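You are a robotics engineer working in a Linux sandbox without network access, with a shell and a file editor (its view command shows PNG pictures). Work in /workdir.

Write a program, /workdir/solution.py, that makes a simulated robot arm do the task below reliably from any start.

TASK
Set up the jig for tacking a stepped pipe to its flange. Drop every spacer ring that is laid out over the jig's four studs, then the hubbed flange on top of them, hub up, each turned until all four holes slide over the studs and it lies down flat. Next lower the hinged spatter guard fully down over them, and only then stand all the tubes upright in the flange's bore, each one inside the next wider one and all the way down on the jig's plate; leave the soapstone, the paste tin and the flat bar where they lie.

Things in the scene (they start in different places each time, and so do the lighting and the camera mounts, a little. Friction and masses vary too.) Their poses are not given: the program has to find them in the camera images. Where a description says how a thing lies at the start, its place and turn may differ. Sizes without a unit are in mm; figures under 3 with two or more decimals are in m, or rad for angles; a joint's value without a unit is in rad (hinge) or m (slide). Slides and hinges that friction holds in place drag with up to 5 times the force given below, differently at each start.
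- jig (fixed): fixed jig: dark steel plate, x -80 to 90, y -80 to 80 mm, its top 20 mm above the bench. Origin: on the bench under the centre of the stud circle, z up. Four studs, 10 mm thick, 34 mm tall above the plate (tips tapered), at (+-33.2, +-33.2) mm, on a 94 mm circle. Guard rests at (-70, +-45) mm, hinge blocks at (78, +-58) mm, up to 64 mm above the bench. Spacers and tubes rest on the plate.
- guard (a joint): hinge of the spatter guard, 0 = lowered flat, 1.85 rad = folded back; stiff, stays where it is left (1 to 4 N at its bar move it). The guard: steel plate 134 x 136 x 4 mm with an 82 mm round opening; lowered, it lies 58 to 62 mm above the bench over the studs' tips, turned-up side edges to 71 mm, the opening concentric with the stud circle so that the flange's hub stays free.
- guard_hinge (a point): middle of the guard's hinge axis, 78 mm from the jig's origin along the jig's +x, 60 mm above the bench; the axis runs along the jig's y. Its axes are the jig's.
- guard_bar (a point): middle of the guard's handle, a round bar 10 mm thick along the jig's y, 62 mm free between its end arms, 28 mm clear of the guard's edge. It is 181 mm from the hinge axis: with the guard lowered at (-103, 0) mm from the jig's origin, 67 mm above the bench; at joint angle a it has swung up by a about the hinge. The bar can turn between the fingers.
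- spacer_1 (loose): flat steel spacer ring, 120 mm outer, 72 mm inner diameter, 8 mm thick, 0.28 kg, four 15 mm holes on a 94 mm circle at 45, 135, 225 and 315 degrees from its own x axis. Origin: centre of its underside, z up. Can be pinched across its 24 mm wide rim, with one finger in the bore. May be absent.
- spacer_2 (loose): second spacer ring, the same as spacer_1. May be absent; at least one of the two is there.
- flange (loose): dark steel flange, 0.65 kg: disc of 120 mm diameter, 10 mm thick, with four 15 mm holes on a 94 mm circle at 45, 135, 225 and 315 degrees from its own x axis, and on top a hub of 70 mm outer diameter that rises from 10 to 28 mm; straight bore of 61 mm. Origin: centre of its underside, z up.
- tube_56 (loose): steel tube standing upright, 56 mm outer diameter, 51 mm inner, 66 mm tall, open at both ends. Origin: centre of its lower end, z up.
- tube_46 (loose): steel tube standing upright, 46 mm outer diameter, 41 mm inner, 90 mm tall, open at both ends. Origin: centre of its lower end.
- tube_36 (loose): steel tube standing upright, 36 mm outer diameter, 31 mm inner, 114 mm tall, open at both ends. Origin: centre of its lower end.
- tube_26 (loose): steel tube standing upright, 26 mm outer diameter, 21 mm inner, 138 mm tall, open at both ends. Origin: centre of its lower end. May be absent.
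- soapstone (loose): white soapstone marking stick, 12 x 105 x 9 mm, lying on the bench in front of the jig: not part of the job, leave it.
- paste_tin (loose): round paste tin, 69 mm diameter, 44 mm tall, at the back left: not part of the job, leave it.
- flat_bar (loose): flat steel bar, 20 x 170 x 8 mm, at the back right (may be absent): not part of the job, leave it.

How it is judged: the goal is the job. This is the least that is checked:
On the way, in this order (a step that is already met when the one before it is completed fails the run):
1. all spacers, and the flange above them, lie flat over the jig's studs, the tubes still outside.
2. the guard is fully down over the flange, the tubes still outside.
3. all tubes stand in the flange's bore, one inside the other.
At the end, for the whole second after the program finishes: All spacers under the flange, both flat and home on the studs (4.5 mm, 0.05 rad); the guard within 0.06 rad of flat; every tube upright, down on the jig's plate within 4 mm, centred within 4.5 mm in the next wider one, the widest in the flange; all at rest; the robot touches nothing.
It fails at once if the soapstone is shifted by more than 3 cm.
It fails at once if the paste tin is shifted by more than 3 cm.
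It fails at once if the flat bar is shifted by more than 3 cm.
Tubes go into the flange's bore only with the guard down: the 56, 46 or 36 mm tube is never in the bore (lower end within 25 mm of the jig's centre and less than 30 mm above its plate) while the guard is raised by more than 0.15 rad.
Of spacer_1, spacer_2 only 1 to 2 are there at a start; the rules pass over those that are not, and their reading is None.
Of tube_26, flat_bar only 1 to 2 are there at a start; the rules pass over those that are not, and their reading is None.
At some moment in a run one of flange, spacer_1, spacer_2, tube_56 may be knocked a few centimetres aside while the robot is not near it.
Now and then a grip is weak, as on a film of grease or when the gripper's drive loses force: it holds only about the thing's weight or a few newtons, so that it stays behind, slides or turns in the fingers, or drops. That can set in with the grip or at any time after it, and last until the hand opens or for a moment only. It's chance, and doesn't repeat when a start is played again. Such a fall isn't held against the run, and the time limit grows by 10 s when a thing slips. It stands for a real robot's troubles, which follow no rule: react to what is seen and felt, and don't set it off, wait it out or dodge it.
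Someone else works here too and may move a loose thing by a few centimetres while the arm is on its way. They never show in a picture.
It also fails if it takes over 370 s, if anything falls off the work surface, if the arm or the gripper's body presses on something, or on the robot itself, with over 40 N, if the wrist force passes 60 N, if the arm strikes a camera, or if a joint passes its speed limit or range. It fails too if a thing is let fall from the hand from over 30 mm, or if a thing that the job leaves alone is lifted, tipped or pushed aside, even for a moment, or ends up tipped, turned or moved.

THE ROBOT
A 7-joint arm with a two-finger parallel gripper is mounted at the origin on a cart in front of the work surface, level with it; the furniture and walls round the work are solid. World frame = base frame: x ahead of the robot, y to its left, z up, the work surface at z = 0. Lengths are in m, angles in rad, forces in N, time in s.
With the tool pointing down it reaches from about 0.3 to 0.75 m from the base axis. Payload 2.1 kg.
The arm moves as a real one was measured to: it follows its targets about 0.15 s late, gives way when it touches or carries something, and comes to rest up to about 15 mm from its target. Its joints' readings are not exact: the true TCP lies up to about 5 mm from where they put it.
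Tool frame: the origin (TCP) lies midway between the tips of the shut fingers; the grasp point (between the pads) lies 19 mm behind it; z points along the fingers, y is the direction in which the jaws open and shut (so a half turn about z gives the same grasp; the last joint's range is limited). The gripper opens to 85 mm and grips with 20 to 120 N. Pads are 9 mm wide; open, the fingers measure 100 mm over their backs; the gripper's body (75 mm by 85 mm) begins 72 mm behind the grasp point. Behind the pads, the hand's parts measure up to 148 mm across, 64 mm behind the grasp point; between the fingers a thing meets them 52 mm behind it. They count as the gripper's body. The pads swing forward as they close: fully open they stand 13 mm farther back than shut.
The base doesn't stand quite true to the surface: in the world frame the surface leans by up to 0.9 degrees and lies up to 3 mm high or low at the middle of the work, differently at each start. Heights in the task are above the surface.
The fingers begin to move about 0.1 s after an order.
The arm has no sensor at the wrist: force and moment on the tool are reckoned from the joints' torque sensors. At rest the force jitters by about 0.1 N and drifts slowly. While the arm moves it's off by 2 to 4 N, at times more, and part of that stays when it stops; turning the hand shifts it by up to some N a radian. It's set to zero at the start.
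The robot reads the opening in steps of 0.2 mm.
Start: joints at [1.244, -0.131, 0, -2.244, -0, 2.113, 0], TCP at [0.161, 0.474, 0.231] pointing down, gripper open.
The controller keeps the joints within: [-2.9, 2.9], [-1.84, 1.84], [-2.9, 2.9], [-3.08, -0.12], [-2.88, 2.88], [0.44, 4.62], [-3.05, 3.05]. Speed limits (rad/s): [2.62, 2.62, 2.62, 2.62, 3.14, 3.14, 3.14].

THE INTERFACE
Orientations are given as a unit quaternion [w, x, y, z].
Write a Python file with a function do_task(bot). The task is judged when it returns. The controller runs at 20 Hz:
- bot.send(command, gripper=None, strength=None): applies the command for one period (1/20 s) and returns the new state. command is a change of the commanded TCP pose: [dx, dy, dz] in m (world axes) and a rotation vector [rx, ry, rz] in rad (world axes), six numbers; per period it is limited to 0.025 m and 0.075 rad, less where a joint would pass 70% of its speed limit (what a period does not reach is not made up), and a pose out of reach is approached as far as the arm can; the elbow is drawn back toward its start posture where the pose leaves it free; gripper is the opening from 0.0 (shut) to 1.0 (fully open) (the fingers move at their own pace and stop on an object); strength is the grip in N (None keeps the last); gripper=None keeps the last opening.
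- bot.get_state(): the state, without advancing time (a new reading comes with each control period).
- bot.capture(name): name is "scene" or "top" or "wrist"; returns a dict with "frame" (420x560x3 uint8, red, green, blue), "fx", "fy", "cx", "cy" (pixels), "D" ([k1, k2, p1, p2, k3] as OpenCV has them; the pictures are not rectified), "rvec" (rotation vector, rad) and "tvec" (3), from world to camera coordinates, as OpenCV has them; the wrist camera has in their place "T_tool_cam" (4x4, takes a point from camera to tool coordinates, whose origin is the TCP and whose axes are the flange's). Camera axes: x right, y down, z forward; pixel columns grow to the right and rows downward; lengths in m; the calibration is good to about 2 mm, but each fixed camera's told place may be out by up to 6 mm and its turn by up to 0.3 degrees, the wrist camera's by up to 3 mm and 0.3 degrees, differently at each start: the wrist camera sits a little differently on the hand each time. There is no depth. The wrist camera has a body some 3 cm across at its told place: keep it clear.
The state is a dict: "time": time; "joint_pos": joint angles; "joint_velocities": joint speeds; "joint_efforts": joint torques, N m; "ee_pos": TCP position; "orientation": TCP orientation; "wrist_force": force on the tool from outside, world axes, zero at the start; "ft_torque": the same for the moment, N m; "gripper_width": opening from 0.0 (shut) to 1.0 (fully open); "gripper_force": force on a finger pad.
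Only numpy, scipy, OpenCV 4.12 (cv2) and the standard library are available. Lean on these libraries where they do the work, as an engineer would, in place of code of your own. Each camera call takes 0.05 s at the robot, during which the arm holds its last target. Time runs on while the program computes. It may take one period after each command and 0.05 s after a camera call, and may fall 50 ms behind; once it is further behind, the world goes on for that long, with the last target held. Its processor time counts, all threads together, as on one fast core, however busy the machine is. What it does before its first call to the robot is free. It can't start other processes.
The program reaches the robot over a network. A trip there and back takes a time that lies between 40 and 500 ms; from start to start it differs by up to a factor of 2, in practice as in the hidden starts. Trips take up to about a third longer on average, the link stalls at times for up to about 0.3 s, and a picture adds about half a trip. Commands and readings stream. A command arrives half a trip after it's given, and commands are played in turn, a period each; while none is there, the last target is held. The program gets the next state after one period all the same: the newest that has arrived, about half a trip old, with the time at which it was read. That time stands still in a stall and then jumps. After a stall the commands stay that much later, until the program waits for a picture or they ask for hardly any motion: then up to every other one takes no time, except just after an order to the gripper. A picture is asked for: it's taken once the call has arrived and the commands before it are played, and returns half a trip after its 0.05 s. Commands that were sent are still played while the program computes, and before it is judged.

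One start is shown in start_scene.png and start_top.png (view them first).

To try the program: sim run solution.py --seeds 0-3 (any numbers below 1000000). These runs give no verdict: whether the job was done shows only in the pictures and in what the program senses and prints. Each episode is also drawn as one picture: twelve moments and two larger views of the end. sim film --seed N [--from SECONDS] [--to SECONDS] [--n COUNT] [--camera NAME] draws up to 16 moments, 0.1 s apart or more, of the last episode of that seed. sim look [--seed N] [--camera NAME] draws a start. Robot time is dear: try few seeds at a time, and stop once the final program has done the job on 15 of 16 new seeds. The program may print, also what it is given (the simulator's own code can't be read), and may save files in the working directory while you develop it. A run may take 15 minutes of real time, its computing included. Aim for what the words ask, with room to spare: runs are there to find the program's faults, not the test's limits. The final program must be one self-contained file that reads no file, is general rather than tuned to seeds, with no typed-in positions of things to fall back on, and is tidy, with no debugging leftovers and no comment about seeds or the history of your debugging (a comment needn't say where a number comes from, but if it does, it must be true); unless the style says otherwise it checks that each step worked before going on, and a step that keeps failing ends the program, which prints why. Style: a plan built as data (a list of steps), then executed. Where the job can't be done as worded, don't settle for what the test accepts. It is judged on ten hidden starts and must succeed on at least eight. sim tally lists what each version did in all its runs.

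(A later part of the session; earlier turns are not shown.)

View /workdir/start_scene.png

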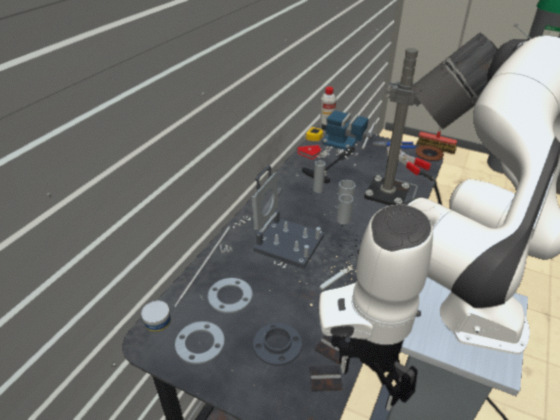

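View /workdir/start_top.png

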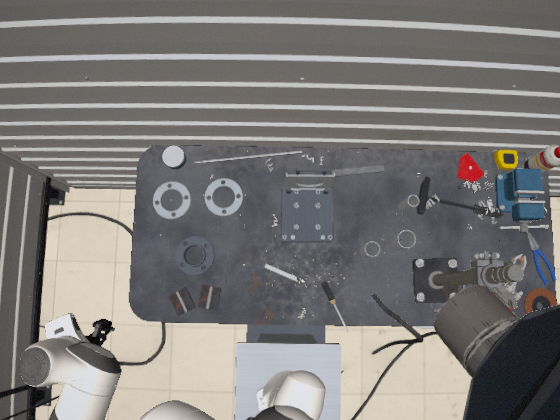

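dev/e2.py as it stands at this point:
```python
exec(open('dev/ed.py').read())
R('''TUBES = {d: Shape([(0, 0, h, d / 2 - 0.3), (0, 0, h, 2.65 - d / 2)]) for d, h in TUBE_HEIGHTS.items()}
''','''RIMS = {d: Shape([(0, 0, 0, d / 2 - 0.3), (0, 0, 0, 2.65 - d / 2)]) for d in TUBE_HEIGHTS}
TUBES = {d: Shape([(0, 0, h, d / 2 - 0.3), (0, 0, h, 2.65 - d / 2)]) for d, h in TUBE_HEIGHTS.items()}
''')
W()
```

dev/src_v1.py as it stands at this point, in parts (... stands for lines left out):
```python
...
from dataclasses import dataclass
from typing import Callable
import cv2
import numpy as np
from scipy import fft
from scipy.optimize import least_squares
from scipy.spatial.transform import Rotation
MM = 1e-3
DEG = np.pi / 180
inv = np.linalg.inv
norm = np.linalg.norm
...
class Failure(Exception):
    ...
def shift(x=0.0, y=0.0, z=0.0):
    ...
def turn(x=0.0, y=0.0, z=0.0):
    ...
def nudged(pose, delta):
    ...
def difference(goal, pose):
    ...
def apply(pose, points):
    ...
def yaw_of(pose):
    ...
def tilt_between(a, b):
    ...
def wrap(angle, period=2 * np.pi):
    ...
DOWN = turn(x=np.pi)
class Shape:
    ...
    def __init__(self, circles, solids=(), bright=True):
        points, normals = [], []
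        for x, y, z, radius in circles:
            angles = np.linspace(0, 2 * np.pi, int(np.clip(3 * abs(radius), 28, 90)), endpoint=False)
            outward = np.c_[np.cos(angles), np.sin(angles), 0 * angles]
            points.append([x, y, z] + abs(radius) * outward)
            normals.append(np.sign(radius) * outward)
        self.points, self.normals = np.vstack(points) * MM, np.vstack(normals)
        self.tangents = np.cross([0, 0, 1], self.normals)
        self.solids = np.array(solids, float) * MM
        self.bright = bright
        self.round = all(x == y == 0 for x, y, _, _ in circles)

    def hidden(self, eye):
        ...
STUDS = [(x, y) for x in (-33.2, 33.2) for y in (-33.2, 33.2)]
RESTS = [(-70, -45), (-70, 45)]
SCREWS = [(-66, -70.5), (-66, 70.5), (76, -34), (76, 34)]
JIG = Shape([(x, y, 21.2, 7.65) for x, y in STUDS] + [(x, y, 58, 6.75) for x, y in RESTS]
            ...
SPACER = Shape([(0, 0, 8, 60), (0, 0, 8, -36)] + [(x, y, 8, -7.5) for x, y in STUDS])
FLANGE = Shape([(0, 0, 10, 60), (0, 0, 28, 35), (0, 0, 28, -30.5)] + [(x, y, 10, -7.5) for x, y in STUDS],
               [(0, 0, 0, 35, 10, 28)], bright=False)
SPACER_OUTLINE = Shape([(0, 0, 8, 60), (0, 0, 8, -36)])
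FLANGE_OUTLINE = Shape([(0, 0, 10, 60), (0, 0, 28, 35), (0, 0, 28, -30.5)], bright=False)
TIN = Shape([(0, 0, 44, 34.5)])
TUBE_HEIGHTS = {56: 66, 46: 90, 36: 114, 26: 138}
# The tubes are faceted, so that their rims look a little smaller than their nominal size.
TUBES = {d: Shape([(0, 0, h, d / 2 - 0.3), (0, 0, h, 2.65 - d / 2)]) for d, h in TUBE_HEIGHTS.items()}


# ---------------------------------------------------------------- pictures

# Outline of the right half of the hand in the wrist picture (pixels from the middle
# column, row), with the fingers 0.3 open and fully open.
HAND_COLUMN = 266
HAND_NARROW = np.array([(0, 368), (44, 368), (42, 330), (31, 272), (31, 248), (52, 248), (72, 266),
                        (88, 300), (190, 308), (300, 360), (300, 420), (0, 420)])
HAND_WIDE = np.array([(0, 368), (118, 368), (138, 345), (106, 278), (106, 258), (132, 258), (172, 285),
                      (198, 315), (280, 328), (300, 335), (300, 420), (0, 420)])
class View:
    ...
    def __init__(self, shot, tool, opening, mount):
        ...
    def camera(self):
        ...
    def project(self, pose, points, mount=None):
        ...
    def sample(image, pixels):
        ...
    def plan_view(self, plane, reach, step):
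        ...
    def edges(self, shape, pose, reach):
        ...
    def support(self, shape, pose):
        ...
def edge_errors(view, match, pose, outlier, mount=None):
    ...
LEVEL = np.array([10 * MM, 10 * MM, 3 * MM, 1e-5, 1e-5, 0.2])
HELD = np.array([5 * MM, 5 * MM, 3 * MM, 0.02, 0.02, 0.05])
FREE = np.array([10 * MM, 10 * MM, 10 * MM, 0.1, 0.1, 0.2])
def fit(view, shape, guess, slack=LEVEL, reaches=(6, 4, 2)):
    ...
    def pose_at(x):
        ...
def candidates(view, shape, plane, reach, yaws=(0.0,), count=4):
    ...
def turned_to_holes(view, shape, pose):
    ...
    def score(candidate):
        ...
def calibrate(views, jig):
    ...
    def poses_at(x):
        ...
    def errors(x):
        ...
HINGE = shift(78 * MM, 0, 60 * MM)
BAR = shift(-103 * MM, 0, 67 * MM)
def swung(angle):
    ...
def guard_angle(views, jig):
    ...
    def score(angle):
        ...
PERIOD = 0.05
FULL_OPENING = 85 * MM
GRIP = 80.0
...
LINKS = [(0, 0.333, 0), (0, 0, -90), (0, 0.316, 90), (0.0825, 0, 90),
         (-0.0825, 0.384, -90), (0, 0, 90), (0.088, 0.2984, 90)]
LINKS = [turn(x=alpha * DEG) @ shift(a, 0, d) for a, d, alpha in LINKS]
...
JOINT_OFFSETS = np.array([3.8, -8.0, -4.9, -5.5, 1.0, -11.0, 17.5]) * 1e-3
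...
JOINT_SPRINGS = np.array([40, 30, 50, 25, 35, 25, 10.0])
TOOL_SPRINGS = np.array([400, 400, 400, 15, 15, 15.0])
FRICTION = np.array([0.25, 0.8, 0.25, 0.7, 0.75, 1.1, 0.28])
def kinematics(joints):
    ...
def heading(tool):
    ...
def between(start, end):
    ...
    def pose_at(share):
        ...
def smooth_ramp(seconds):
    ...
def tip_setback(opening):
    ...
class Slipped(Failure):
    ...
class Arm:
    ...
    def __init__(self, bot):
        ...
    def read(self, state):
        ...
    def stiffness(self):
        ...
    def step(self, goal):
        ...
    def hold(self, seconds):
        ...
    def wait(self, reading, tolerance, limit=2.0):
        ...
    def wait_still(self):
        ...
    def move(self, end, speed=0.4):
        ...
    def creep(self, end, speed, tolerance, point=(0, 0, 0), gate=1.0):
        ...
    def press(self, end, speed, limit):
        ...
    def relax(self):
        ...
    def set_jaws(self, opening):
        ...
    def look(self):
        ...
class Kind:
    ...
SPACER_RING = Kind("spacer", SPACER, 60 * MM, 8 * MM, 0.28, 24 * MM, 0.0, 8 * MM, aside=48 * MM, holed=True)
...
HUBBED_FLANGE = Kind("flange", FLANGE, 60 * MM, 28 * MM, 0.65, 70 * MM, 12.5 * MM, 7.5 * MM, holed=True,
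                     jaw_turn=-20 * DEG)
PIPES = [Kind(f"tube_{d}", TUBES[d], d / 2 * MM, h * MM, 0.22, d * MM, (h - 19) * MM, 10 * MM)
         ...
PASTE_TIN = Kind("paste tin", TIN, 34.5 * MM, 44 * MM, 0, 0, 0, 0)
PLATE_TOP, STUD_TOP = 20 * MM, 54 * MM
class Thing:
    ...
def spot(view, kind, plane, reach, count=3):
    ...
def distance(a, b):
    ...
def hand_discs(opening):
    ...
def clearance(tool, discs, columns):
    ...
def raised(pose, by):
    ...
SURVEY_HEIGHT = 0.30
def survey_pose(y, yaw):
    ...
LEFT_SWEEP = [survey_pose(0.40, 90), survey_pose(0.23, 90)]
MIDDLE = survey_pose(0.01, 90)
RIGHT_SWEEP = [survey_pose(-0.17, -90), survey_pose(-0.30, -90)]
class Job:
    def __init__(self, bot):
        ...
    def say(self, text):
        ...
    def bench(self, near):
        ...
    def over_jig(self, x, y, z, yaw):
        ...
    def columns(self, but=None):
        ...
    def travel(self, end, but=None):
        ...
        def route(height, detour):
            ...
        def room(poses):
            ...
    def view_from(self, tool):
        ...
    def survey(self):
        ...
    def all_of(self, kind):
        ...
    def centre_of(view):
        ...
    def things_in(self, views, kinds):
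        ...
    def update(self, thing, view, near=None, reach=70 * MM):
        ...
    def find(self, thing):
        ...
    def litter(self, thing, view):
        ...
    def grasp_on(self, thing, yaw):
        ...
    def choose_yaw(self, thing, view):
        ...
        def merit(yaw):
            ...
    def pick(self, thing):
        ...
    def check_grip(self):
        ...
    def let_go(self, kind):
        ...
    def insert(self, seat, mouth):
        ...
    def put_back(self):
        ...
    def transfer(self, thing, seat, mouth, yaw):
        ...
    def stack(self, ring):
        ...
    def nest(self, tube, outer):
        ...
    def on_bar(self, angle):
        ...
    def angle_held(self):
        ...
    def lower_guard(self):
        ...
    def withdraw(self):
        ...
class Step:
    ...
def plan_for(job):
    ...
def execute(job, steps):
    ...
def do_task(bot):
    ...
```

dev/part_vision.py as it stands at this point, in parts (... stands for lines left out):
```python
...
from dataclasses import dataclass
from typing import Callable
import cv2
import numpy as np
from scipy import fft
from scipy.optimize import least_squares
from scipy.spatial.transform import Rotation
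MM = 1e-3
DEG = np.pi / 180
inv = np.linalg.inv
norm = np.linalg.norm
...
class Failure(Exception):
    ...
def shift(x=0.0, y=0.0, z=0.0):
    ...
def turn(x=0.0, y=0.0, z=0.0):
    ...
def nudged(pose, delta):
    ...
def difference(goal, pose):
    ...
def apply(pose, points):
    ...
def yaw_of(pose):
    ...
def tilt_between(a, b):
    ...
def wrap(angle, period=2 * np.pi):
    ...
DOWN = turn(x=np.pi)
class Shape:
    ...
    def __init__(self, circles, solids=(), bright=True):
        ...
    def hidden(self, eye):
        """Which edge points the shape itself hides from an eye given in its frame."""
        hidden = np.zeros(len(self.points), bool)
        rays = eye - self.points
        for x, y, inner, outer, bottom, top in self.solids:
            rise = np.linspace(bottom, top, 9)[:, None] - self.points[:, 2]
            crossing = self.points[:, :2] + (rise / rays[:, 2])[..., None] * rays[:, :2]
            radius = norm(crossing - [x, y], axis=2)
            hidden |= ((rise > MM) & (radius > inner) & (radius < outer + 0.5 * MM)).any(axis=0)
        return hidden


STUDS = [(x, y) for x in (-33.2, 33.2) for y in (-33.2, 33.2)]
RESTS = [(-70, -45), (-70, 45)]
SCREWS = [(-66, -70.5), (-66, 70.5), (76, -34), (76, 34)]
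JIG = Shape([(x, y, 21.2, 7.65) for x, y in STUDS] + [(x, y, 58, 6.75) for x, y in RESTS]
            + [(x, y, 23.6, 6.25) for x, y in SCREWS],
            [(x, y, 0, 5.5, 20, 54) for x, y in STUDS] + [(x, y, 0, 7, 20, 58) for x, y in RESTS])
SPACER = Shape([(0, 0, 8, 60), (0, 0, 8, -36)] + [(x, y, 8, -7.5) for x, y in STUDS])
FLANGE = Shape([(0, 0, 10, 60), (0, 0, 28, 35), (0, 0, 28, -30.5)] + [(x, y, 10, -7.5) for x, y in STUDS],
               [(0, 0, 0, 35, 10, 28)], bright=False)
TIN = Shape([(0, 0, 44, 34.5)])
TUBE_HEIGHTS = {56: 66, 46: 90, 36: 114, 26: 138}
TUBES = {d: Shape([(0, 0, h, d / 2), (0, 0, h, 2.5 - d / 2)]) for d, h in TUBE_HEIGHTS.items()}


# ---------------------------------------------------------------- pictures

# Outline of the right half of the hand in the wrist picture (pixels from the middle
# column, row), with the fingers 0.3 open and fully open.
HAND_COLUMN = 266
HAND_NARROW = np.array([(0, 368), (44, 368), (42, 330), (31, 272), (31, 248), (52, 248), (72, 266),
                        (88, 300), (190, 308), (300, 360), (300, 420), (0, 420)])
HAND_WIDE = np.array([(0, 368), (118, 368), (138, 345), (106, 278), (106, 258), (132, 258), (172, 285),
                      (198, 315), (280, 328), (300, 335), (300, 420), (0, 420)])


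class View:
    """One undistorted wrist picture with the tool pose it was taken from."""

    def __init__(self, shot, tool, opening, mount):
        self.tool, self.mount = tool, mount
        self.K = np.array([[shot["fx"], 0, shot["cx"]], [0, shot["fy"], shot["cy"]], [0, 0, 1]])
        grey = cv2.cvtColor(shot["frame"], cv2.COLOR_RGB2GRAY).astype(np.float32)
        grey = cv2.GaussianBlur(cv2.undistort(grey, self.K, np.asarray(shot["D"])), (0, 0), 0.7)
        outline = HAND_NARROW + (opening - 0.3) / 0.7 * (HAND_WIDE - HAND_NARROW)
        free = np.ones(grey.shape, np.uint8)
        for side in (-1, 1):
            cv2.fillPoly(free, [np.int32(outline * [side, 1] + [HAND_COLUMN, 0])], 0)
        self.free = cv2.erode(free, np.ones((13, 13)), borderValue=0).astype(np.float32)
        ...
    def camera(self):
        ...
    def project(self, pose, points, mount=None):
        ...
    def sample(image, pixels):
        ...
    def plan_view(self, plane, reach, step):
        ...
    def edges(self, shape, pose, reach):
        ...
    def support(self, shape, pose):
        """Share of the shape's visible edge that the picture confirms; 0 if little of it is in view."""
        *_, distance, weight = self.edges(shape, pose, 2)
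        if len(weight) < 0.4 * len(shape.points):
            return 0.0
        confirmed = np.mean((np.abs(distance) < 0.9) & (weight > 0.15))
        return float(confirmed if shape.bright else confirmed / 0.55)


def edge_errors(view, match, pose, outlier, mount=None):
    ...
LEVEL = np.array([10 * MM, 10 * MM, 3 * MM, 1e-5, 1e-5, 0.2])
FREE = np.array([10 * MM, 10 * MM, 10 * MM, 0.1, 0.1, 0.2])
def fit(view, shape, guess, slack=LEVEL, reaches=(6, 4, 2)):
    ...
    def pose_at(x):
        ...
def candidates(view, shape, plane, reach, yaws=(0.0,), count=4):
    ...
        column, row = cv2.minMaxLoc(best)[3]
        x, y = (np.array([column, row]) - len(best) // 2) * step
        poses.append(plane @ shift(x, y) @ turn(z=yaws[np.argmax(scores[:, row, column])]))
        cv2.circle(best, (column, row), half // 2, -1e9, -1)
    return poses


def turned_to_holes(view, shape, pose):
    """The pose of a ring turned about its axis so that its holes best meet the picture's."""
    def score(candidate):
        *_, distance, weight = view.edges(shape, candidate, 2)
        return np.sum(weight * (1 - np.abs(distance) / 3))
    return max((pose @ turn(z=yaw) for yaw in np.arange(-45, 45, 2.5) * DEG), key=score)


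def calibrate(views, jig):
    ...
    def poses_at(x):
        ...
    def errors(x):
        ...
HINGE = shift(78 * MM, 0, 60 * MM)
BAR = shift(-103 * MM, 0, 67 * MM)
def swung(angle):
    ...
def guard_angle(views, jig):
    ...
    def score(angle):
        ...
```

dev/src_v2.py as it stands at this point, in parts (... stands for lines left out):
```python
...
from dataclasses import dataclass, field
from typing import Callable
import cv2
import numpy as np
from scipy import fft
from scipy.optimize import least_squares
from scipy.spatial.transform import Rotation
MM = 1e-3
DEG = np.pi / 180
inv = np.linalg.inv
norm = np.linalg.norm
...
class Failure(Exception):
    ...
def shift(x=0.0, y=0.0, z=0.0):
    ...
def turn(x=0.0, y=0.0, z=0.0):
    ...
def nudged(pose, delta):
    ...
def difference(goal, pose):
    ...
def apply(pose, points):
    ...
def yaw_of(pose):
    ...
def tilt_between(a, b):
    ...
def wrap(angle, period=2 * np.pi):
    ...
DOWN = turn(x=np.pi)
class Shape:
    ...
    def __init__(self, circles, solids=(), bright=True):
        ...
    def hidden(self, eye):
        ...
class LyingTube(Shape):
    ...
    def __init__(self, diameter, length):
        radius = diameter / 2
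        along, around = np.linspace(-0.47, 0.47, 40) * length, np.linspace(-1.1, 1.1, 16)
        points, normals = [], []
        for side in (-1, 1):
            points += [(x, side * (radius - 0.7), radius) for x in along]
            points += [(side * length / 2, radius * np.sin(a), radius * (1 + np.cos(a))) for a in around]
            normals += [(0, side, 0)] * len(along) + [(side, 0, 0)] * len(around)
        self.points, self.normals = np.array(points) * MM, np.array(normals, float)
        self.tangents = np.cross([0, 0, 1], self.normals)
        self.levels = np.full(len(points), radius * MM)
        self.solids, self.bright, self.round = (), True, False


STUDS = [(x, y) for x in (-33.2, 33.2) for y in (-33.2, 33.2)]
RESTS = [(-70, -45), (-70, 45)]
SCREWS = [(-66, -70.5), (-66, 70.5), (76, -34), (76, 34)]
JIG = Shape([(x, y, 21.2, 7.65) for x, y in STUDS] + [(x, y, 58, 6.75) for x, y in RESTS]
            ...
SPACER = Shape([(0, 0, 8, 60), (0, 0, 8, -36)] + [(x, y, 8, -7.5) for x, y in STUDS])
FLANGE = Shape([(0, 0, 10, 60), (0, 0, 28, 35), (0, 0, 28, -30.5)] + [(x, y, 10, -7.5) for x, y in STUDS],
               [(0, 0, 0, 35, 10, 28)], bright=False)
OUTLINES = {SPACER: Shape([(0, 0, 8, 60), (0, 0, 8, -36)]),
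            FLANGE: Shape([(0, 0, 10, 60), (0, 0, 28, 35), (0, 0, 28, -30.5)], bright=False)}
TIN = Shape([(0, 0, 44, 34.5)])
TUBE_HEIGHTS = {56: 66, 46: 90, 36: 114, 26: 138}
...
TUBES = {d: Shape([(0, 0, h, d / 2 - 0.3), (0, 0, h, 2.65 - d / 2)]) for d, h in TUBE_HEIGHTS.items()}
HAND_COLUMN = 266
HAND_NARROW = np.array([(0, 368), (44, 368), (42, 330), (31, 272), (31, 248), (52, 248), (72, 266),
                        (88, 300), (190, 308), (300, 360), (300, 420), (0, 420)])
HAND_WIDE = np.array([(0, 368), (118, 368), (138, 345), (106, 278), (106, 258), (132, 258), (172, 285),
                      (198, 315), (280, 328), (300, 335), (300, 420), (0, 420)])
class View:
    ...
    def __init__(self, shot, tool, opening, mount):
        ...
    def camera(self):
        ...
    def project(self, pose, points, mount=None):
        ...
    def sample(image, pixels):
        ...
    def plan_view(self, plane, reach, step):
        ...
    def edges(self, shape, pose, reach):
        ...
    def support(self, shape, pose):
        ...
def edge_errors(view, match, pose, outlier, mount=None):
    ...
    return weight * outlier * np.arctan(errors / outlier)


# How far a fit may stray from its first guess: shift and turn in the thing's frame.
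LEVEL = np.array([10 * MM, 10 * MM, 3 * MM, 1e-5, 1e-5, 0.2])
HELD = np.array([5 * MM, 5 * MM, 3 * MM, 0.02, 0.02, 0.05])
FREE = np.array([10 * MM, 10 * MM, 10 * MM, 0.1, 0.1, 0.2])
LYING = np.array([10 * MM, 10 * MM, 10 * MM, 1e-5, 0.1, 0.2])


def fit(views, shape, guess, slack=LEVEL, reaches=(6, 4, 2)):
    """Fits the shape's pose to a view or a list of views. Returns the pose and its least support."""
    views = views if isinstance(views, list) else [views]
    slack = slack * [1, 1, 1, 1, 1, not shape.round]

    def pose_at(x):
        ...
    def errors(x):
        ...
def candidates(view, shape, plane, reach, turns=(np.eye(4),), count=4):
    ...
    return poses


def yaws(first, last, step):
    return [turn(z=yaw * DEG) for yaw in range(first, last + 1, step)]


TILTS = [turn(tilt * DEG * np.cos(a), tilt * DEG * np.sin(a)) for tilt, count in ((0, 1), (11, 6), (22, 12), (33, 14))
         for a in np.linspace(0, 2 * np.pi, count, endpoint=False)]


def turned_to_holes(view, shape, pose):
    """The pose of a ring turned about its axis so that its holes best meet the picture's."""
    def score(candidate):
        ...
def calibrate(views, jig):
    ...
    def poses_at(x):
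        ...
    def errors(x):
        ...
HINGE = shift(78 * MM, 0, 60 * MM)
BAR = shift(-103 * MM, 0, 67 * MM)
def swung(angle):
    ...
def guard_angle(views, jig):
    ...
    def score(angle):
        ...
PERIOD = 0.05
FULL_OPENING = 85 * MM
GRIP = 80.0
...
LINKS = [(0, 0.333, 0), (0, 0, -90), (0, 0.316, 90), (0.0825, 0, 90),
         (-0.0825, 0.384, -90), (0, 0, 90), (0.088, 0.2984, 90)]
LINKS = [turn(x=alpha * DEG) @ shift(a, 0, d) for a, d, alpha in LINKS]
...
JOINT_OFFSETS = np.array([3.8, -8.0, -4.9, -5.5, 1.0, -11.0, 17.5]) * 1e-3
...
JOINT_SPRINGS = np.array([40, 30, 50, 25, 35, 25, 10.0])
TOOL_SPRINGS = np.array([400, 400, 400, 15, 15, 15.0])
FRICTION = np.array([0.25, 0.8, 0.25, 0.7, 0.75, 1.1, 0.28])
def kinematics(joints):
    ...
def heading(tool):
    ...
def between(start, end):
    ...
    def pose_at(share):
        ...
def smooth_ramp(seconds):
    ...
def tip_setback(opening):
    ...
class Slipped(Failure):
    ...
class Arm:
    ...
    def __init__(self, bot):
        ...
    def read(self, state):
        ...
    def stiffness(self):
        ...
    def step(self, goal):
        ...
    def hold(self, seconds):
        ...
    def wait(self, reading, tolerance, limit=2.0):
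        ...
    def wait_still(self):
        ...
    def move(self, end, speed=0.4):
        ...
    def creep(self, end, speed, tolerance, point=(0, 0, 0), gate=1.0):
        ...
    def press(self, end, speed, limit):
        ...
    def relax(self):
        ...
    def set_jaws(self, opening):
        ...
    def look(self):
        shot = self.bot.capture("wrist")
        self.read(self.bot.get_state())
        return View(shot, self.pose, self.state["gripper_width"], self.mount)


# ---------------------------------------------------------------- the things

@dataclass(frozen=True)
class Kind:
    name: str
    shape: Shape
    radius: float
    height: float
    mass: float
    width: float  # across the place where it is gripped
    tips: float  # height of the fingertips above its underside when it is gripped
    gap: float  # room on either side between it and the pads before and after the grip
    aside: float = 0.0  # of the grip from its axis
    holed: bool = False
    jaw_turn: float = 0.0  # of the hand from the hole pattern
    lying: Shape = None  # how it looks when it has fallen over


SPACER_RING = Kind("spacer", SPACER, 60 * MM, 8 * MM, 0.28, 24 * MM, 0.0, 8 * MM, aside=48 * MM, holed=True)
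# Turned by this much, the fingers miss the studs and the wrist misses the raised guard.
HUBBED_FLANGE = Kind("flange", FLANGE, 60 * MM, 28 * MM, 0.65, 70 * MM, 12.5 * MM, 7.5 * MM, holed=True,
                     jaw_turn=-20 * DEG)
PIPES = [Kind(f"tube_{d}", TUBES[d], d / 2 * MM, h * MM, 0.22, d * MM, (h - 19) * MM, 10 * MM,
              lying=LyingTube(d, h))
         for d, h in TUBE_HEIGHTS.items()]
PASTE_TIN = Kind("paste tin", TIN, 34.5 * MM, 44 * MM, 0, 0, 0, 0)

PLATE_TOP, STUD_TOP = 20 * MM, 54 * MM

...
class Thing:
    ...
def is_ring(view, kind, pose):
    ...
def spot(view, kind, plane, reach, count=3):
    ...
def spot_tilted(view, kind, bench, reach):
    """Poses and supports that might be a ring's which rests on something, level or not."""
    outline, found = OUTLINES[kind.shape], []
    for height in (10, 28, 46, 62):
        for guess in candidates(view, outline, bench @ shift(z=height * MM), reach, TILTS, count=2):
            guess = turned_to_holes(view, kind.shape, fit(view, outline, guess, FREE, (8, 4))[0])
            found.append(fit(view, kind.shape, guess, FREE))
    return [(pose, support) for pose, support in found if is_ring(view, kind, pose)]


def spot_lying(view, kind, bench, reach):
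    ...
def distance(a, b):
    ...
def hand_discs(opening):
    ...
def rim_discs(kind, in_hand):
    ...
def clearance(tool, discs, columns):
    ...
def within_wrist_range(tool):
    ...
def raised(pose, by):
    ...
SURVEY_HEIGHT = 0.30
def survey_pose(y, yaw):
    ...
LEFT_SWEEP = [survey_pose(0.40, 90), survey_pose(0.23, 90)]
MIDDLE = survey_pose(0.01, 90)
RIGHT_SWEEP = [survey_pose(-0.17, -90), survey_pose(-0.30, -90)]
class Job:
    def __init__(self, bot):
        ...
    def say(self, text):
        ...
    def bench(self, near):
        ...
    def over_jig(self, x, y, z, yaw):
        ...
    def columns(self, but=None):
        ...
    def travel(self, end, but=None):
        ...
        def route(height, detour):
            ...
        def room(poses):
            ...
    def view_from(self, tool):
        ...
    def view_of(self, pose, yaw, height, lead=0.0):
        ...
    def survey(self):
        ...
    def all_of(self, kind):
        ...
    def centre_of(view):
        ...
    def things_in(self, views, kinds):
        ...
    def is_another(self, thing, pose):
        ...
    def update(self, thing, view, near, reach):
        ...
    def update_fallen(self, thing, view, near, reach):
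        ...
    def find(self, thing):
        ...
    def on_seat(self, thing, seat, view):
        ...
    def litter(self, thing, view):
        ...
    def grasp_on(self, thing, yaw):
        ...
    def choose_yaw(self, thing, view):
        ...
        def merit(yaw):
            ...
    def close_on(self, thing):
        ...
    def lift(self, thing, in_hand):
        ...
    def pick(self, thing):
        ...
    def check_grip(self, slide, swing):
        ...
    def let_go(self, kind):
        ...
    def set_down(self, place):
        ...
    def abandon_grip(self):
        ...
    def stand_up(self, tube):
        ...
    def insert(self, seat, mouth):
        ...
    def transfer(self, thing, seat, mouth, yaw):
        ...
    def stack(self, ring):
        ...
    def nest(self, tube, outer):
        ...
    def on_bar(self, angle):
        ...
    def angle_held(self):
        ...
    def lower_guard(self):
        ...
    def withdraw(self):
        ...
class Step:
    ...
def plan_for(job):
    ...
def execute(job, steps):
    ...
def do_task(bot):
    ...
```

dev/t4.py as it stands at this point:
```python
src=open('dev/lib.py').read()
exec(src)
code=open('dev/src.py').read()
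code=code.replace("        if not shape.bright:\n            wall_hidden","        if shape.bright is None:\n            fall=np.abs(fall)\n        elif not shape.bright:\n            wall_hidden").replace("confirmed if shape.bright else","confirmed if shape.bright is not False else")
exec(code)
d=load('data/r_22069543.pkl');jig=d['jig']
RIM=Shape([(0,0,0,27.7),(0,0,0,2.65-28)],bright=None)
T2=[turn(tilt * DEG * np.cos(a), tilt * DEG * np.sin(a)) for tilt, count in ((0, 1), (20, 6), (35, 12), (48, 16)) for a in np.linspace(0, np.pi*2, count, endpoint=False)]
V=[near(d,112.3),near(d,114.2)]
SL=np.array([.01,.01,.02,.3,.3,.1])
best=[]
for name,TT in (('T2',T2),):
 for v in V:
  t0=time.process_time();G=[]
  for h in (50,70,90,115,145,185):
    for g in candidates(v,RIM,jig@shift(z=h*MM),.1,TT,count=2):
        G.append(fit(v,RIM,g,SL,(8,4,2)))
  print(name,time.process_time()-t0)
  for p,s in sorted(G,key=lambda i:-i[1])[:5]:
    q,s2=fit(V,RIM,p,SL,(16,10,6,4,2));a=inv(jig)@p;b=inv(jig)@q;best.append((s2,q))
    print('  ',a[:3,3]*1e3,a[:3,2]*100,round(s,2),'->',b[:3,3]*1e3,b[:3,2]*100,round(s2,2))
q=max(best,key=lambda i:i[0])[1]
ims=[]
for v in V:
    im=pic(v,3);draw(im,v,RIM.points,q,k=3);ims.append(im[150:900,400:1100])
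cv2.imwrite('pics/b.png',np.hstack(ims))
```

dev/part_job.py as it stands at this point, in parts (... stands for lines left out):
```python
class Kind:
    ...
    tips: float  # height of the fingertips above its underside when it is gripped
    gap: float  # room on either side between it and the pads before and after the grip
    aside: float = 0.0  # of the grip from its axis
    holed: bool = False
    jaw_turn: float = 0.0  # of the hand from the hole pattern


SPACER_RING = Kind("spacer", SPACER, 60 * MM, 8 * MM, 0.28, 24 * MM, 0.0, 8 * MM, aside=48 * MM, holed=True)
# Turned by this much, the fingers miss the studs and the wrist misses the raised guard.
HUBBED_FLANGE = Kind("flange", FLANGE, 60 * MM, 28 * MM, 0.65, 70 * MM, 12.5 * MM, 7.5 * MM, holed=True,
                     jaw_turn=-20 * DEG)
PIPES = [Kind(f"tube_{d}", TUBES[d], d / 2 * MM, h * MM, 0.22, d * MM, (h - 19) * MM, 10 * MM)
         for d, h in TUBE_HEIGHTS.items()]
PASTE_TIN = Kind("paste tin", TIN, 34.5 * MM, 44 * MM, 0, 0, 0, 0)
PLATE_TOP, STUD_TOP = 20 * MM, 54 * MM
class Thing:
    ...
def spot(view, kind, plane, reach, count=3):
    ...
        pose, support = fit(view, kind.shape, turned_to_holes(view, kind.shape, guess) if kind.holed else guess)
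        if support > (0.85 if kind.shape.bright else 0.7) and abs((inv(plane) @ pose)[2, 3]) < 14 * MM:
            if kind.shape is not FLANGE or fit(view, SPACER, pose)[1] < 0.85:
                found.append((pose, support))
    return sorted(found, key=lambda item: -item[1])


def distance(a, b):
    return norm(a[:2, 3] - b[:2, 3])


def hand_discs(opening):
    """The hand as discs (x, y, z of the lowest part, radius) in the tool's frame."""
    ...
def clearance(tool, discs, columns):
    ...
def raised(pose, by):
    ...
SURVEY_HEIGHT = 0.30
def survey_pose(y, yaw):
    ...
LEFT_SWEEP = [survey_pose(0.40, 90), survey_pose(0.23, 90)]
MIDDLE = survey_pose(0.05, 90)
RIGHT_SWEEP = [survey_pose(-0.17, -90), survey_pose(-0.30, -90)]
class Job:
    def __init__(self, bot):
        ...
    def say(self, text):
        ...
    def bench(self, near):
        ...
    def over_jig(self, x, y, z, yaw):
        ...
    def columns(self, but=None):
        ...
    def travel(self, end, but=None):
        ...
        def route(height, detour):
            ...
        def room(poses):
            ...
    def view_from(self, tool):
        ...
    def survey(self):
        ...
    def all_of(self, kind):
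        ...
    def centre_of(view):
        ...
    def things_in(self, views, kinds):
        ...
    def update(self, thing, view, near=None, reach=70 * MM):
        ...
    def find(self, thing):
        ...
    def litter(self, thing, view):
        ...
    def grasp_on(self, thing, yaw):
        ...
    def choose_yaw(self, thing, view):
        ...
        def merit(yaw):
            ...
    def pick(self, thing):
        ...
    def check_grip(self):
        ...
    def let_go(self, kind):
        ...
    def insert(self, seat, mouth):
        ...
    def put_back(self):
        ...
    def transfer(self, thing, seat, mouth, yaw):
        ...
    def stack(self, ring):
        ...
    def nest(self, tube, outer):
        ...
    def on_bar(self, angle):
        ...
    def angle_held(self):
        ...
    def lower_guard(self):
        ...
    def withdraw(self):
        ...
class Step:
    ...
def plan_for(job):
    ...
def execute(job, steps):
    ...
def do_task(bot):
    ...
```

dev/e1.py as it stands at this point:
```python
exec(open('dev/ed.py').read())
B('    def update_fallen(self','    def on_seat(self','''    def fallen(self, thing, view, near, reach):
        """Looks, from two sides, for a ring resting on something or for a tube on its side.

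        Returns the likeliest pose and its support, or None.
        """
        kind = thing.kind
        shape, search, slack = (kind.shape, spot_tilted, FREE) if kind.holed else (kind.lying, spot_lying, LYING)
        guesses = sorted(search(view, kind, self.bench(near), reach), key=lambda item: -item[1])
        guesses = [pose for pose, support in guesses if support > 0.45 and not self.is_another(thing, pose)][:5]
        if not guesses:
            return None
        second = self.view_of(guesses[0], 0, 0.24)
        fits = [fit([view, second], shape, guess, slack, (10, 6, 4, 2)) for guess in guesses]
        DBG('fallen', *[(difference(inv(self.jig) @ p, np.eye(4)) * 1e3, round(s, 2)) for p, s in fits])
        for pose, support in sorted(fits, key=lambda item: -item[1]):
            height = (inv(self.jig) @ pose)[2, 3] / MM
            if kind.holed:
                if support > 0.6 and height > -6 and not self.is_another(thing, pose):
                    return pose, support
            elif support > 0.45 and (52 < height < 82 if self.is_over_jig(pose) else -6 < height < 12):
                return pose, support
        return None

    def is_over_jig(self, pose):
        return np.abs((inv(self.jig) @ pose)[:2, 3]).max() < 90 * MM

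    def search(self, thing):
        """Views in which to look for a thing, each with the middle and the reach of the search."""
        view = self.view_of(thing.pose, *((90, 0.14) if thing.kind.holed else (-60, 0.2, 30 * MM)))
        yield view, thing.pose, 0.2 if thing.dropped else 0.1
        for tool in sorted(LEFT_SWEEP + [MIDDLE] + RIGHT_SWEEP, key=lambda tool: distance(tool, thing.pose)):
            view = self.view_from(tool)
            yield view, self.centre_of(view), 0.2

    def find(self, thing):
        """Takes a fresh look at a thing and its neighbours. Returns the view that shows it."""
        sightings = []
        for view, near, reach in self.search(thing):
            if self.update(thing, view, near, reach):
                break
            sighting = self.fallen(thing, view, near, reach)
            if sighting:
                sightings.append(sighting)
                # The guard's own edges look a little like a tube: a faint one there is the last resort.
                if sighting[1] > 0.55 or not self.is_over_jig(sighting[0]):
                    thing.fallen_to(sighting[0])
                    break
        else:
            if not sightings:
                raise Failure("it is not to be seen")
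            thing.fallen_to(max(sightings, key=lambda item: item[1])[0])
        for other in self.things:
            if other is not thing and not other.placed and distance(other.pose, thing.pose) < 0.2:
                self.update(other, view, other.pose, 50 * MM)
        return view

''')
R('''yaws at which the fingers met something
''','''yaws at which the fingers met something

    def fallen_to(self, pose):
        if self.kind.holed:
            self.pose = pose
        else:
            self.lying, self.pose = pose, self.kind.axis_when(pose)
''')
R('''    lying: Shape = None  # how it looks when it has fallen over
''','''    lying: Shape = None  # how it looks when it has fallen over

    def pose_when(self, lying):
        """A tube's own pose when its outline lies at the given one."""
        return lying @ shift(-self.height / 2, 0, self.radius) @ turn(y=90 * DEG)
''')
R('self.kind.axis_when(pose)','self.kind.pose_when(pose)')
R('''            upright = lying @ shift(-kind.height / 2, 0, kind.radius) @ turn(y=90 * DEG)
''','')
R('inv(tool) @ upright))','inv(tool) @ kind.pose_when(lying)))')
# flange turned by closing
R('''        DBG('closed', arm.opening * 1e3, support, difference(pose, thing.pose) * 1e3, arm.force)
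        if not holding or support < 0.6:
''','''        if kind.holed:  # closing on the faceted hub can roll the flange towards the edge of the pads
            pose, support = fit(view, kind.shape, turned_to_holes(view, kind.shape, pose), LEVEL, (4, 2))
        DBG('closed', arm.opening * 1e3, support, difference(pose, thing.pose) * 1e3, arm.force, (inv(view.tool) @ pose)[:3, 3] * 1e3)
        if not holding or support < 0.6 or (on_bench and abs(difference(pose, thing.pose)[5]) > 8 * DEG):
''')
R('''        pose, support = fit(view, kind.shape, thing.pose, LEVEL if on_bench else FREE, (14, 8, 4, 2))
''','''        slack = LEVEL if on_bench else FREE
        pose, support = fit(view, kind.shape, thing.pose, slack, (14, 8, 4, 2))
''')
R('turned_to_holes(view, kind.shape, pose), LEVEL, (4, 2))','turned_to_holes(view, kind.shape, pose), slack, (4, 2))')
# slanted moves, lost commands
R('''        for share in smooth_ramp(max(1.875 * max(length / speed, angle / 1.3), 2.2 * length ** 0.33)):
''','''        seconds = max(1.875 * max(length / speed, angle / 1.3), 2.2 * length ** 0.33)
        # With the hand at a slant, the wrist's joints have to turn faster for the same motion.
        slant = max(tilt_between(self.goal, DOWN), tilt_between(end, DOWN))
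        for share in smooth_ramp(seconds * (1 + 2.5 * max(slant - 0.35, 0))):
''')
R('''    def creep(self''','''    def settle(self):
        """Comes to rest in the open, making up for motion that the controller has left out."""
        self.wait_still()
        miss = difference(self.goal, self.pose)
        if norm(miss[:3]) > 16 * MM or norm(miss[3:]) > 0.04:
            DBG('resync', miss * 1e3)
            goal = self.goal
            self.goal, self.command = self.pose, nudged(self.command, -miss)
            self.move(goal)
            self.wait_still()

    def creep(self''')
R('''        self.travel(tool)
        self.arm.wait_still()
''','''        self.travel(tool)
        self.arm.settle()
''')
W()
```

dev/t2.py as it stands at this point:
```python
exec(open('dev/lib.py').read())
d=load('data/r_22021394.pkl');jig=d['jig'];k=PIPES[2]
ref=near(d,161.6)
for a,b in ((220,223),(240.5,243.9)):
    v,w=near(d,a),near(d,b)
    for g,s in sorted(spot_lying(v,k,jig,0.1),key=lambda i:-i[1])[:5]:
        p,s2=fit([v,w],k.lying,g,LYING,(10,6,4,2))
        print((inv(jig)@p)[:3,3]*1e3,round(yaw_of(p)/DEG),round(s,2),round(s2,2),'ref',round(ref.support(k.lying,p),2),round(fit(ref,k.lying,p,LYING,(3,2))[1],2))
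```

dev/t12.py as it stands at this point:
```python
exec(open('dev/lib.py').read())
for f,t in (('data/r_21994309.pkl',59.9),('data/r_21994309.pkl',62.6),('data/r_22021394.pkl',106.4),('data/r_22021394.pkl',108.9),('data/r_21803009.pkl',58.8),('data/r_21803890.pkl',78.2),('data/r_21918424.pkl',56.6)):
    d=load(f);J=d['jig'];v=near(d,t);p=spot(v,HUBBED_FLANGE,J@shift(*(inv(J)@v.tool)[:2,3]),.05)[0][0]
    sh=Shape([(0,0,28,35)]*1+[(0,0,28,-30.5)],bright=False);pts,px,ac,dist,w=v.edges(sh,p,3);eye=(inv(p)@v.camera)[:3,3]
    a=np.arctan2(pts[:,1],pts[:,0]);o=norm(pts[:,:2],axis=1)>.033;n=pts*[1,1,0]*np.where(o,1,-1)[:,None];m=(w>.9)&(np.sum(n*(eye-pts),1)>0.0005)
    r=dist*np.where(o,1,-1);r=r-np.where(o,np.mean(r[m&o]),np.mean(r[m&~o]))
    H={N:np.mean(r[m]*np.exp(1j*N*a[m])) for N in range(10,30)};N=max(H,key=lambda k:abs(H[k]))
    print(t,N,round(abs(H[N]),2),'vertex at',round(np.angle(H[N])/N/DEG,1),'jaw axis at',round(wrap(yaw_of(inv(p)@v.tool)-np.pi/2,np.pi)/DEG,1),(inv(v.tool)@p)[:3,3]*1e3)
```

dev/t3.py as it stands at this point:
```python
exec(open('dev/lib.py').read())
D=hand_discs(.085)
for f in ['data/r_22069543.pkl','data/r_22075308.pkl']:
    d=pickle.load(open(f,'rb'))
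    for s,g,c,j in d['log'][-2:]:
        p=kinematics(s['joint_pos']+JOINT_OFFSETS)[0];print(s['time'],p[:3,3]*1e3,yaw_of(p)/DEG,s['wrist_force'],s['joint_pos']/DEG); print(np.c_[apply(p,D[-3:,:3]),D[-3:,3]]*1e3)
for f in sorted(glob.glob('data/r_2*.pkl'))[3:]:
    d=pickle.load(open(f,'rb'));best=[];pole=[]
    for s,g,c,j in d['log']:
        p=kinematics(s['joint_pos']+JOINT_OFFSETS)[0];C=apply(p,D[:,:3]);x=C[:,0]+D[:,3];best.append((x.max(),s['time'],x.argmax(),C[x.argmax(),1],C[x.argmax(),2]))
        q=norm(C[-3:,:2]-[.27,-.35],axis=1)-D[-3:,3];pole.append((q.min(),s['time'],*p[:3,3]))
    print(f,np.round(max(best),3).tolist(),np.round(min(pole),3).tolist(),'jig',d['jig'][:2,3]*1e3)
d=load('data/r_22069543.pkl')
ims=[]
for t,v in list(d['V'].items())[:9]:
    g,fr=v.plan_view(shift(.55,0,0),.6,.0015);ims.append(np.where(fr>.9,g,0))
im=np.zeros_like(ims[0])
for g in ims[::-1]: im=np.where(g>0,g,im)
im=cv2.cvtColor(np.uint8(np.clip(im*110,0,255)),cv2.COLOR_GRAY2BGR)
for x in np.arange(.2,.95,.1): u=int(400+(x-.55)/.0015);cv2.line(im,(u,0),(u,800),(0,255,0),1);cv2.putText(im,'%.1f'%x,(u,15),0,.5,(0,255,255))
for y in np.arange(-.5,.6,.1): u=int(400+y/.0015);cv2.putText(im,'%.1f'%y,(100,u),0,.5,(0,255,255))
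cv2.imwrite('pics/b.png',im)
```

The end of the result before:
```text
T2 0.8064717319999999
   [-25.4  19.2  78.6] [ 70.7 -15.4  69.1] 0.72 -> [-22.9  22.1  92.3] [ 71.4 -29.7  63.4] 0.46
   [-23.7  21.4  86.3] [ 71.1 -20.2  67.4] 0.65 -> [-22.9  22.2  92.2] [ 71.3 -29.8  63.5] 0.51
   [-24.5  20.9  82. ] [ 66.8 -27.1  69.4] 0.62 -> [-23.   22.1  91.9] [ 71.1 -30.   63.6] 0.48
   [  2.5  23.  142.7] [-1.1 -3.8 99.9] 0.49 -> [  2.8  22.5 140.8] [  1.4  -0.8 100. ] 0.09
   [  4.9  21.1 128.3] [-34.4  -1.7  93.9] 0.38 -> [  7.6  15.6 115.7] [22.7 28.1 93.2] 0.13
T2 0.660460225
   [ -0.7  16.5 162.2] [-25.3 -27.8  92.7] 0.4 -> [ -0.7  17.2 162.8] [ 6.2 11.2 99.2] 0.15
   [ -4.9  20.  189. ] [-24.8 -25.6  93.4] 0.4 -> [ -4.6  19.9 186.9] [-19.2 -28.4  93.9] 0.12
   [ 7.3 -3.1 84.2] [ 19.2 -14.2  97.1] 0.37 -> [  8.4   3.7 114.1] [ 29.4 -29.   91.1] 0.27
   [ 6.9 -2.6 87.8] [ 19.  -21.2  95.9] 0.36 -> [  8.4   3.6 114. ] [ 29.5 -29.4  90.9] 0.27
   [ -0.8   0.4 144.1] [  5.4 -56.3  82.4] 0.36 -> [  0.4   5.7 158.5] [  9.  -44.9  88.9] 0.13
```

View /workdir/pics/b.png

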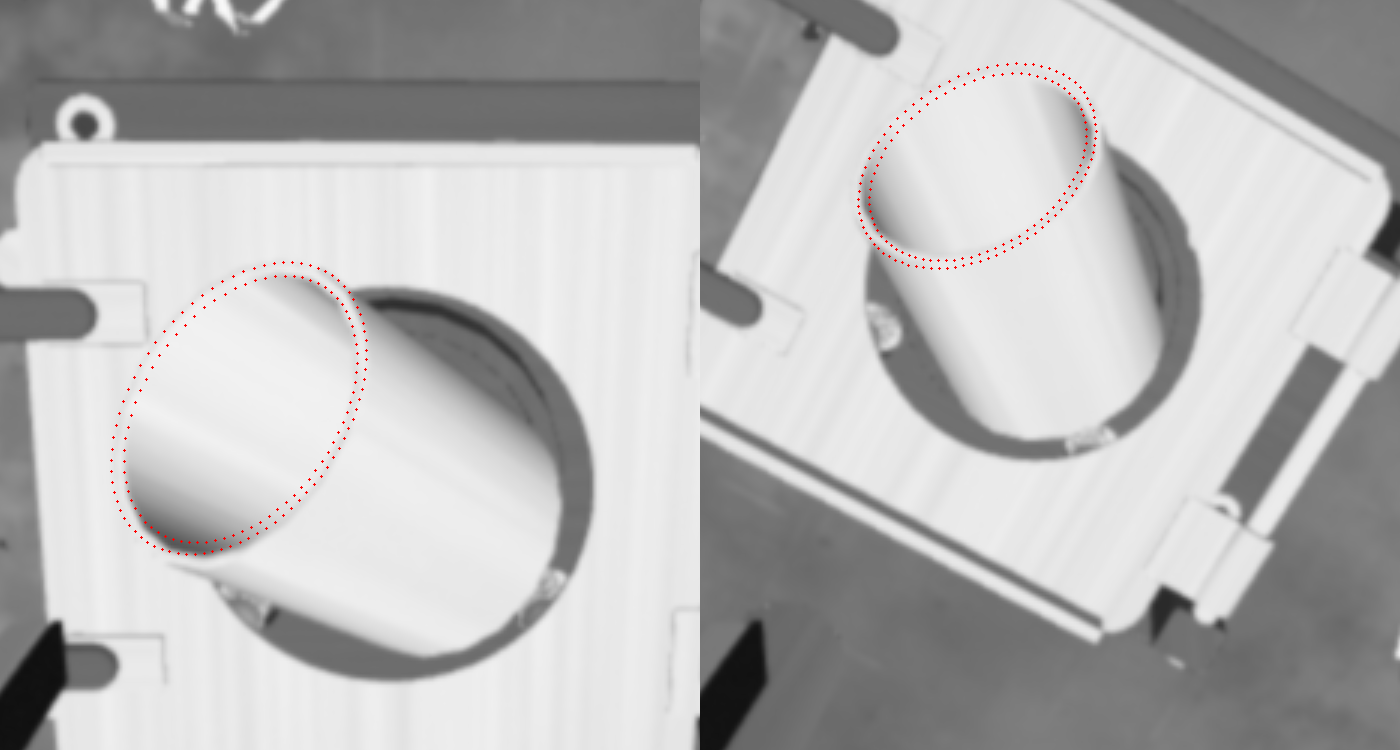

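```bash
cd /workdir && cat > dev/e3.py <<'E'
exec(open('dev/ed.py').read())
R('''RIMS = {d: Shape([(0, 0, 0, d / 2 - 0.3), (0, 0, 0, 2.65 - d / 2)]) for d in TUBE_HEIGHTS}
TUBES = {d: Shape([(0, 0, h, d / 2 - 0.3), (0, 0, h, 2.65 - d / 2)]) for d, h in TUBE_HEIGHTS.items()}
''','''TUBES = {d: Shape(tube_rim(d, h)) for d, h in TUBE_HEIGHTS.items()}
''')
R('''# The tubes are faceted, so that their rims look a little smaller than their nominal size.
''','')
R('''        return hidden


class LyingTube''','''        return hidden

    def unsure(self, eye):
        """At which edge points either side may be the brighter one."""
        return (np.sum(self.normals * (eye - self.points), axis=1) < 0) & (not self.bright)

    def own_pose(self, pose):
        """The pose of the thing itself when the shape has the given one."""
        return pose


def tube_rim(diameter, z):
    """The circles of a tube's rim; being faceted, it looks a little smaller than its nominal size."""
    return [(0, 0, z, diameter / 2 - 0.3), (0, 0, z, 2.65 - diameter / 2)]


class LeaningTube(Shape):
    """A tube at a slant: its upper rim, at the origin, and the outline of its wall (sizes in mm)."""

    def __init__(self, diameter, length):
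        self.rim = Shape(tube_rim(diameter, 0), bright=False)
        around = np.repeat(np.arange(0, 360, 10) * DEG, 30)
        self.outward = np.c_[np.cos(around), np.sin(around), 0 * around]
        wall = self.outward * (diameter / 2 - 0.3) - np.outer(np.tile(np.linspace(3, 50, 30), 36), [0, 0, 1])
        self.points = np.vstack([self.rim.points, wall * MM])
        self.tangents = np.vstack([self.rim.tangents, np.tile([0, 0, 1], (len(wall), 1))])
        self.length, self.bright, self.round = length * MM, False, True

    def hidden(self, eye):
        rays = eye[:2] - self.points[len(self.rim.points):, :2]
        facing = np.sum(self.outward[:, :2] * rays, axis=1) / norm(rays, axis=1)
        return np.r_[np.zeros(len(self.rim.points), bool), np.abs(facing) > np.sin(5 * DEG)]

    def unsure(self, eye):
        return np.ones(len(self.points), bool)

    def own_pose(self, pose):
        return pose @ shift(z=-self.length)


class LyingTube''')
R('''        self.solids, self.bright, self.round = (), True, False
''','''        self.solids, self.bright, self.round = (), True, False
        self.lower_end = shift(-length / 2 * MM, 0, radius * MM) @ turn(y=90 * DEG)

    def own_pose(self, pose):
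        return pose @ self.lower_end
''')
R('''        if not shape.bright:
            wall_hidden = np.sum(shape.normals[seen] * (eye - points), axis=1) < 0
            fall[wall_hidden] = 0.5 * np.abs(fall[wall_hidden])
''','''        unsure = shape.unsure(eye)[seen]
        fall[unsure] = 0.5 * np.abs(fall[unsure])
''')
R('''        if len(weight) < 0.4 * len(shape.points):
''','''        if len(weight) < 0.4 * shape.size:
''')
R('''        self.round = all(x == y == 0 for x, y, _, _ in circles)
''','''        self.round = all(x == y == 0 for x, y, _, _ in circles)
        self.size = len(self.points)
''')
R('''self.length, self.bright, self.round = length * MM, False, True
''','''self.length, self.bright, self.round, self.size = length * MM, False, True, self.rim.size + 60
''')
R('''self.solids, self.bright, self.round = (), True, False
''','''self.solids, self.bright, self.round, self.size = (), True, False, len(points)
''')
B('TILTS = [turn','def turned_to_holes','''def tilts(*rings):
    """Turns that tip the z axis by each ring's angle, in as many directions as its count."""
    return [turn(angle * DEG * np.cos(a), angle * DEG * np.sin(a))
            for angle, count in rings for a in np.linspace(0, 2 * np.pi, count, endpoint=False)]


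RING_TILTS = tilts((0, 1), (11, 6), (22, 12), (33, 14))
TUBE_TILTS = tilts((0, 1), (20, 6), (35, 12), (50, 16))


''')
R('reach, TILTS, count=2','reach, RING_TILTS, count=2')
R('''LYING = np.array([10 * MM, 10 * MM, 10 * MM, 1e-5, 0.1, 0.2])
''','''LYING = np.array([10 * MM, 10 * MM, 10 * MM, 1e-5, 0.1, 0.2])
LEANING = np.array([10 * MM, 10 * MM, 20 * MM, 0.3, 0.3, 0])
''')
R('''def distance(a, b):''','''def spot_leaning(view, kind, jig):
    """Poses and supports that might be a tube's which stands on the jig or leans on it."""
    found = []
    for height in np.linspace(50 * MM, 66 * MM + kind.height, 6):
        for guess in candidates(view, kind.leaning.rim, jig @ shift(z=height), 0.11, TUBE_TILTS, count=1):
            # A circle looks the same when it is tipped as far to the other side of the line of sight.
            sight = view.camera[:3, 3] - guess[:3, 3]
            mirrored = nudged(guess, np.r_[0, 0, 0, np.pi * sight / norm(sight)])
            found += [fit(view, kind.leaning, pose, LEANING, (8, 4, 2)) for pose in (guess, mirrored)]
    return found


def distance(a, b):''')
B('''    lying: Shape = None  # how''','SPACER_RING = Kind','''    lying: LyingTube = None
    leaning: LeaningTube = None


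''')
R("lying=LyingTube(d, h))","lying=LyingTube(d, h), leaning=LeaningTube(d, h))")
W()
E
python3 dev/e3.py; cat > dev/t4.py <<'E'
exec(open('dev/lib.py').read())
def T(d,a,b,k):
    jig=d['jig'];V=[near(d,a),near(d,b)];t0=time.process_time()
    G=spot_leaning(V[0],k,jig);print(a,k.name,round(time.process_time()-t0,2))
    for p,s in sorted(G,key=lambda i:-i[1])[:4]:
        q,s2=fit(V,k.leaning,p,LEANING,(16,10,6,4,2));a=inv(jig)@p;b=inv(jig)@q
        print('  ',a[:3,3]*1e3,a[:3,2]*100,round(s,2),'->',b[:3,3]*1e3,b[:3,2]*100,round(s2,2))
d=load('data/r_22069543.pkl');T(d,112.3,114.2,PIPES[0]);T(d,114.2,112.3,PIPES[0])
d=load('data/r_22021394.pkl');T(d,220,223,PIPES[2]);T(d,220,223,PIPES[1]);T(d,220,223,PIPES[3])
d=load('data/r_21994309.pkl');T(d,131.9,134.9,PIPES[1]);T(d,131.9,134.9,PIPES[0])
d=load('data/r_22075308.pkl');print(list(d['V'])[-12:]);T(d,134.5,137.7,PIPES[0])
E
python3 dev/t4.py
```

```text
Traceback (most recent call last):
  File "/workdir/dev/e3.py", line 2, in <module>
    R('''RIMS = {d: Shape([(0, 0, 0, d / 2 - 0.3), (0, 0, 0, 2.65 - d / 2)]) for d in TUBE_HEIGHTS}
    ~^^^^^^^^^^^^^^^^^^^^^^^^^^^^^^^^^^^^^^^^^^^^^^^^^^^^^^^^^^^^^^^^^^^^^^^^^^^^^^^^^^^^^^^^^^^^^^
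  File "<string>", line 4, in R
AssertionError: ('RIMS = {d: Shape([(0, 0, 0, d / 2 - 0.3), (0, 0, 0, 2.65 - d / 2)]) for d in TUBE_HEIGHTS}\nTUBES = {d: Shape([(0, 0, h, d / 2 - 0.3), (0, 0, h, 2.65 - d / 2)]) for d, h in TUBE_HEIGHTS.items()}\n', 0)
Traceback (most recent call last):
  File "/workdir/dev/t4.py", line 8, in <module>
    d=load('data/r_22069543.pkl');T(d,112.3,114.2,PIPES[0]);T(d,114.2,112.3,PIPES[0])
                                  ~^^^^^^^^^^^^^^^^^^^^^^^^
  File "/workdir/dev/t4.py", line 4, in T
    G=spot_leaning(V[0],k,jig);print(a,k.name,round(time.process_time()-t0,2))
      ^^^^^^^^^^^^
NameError: name 'spot_leaning' is not defined. Did you mean: 'spot_lying'?
```

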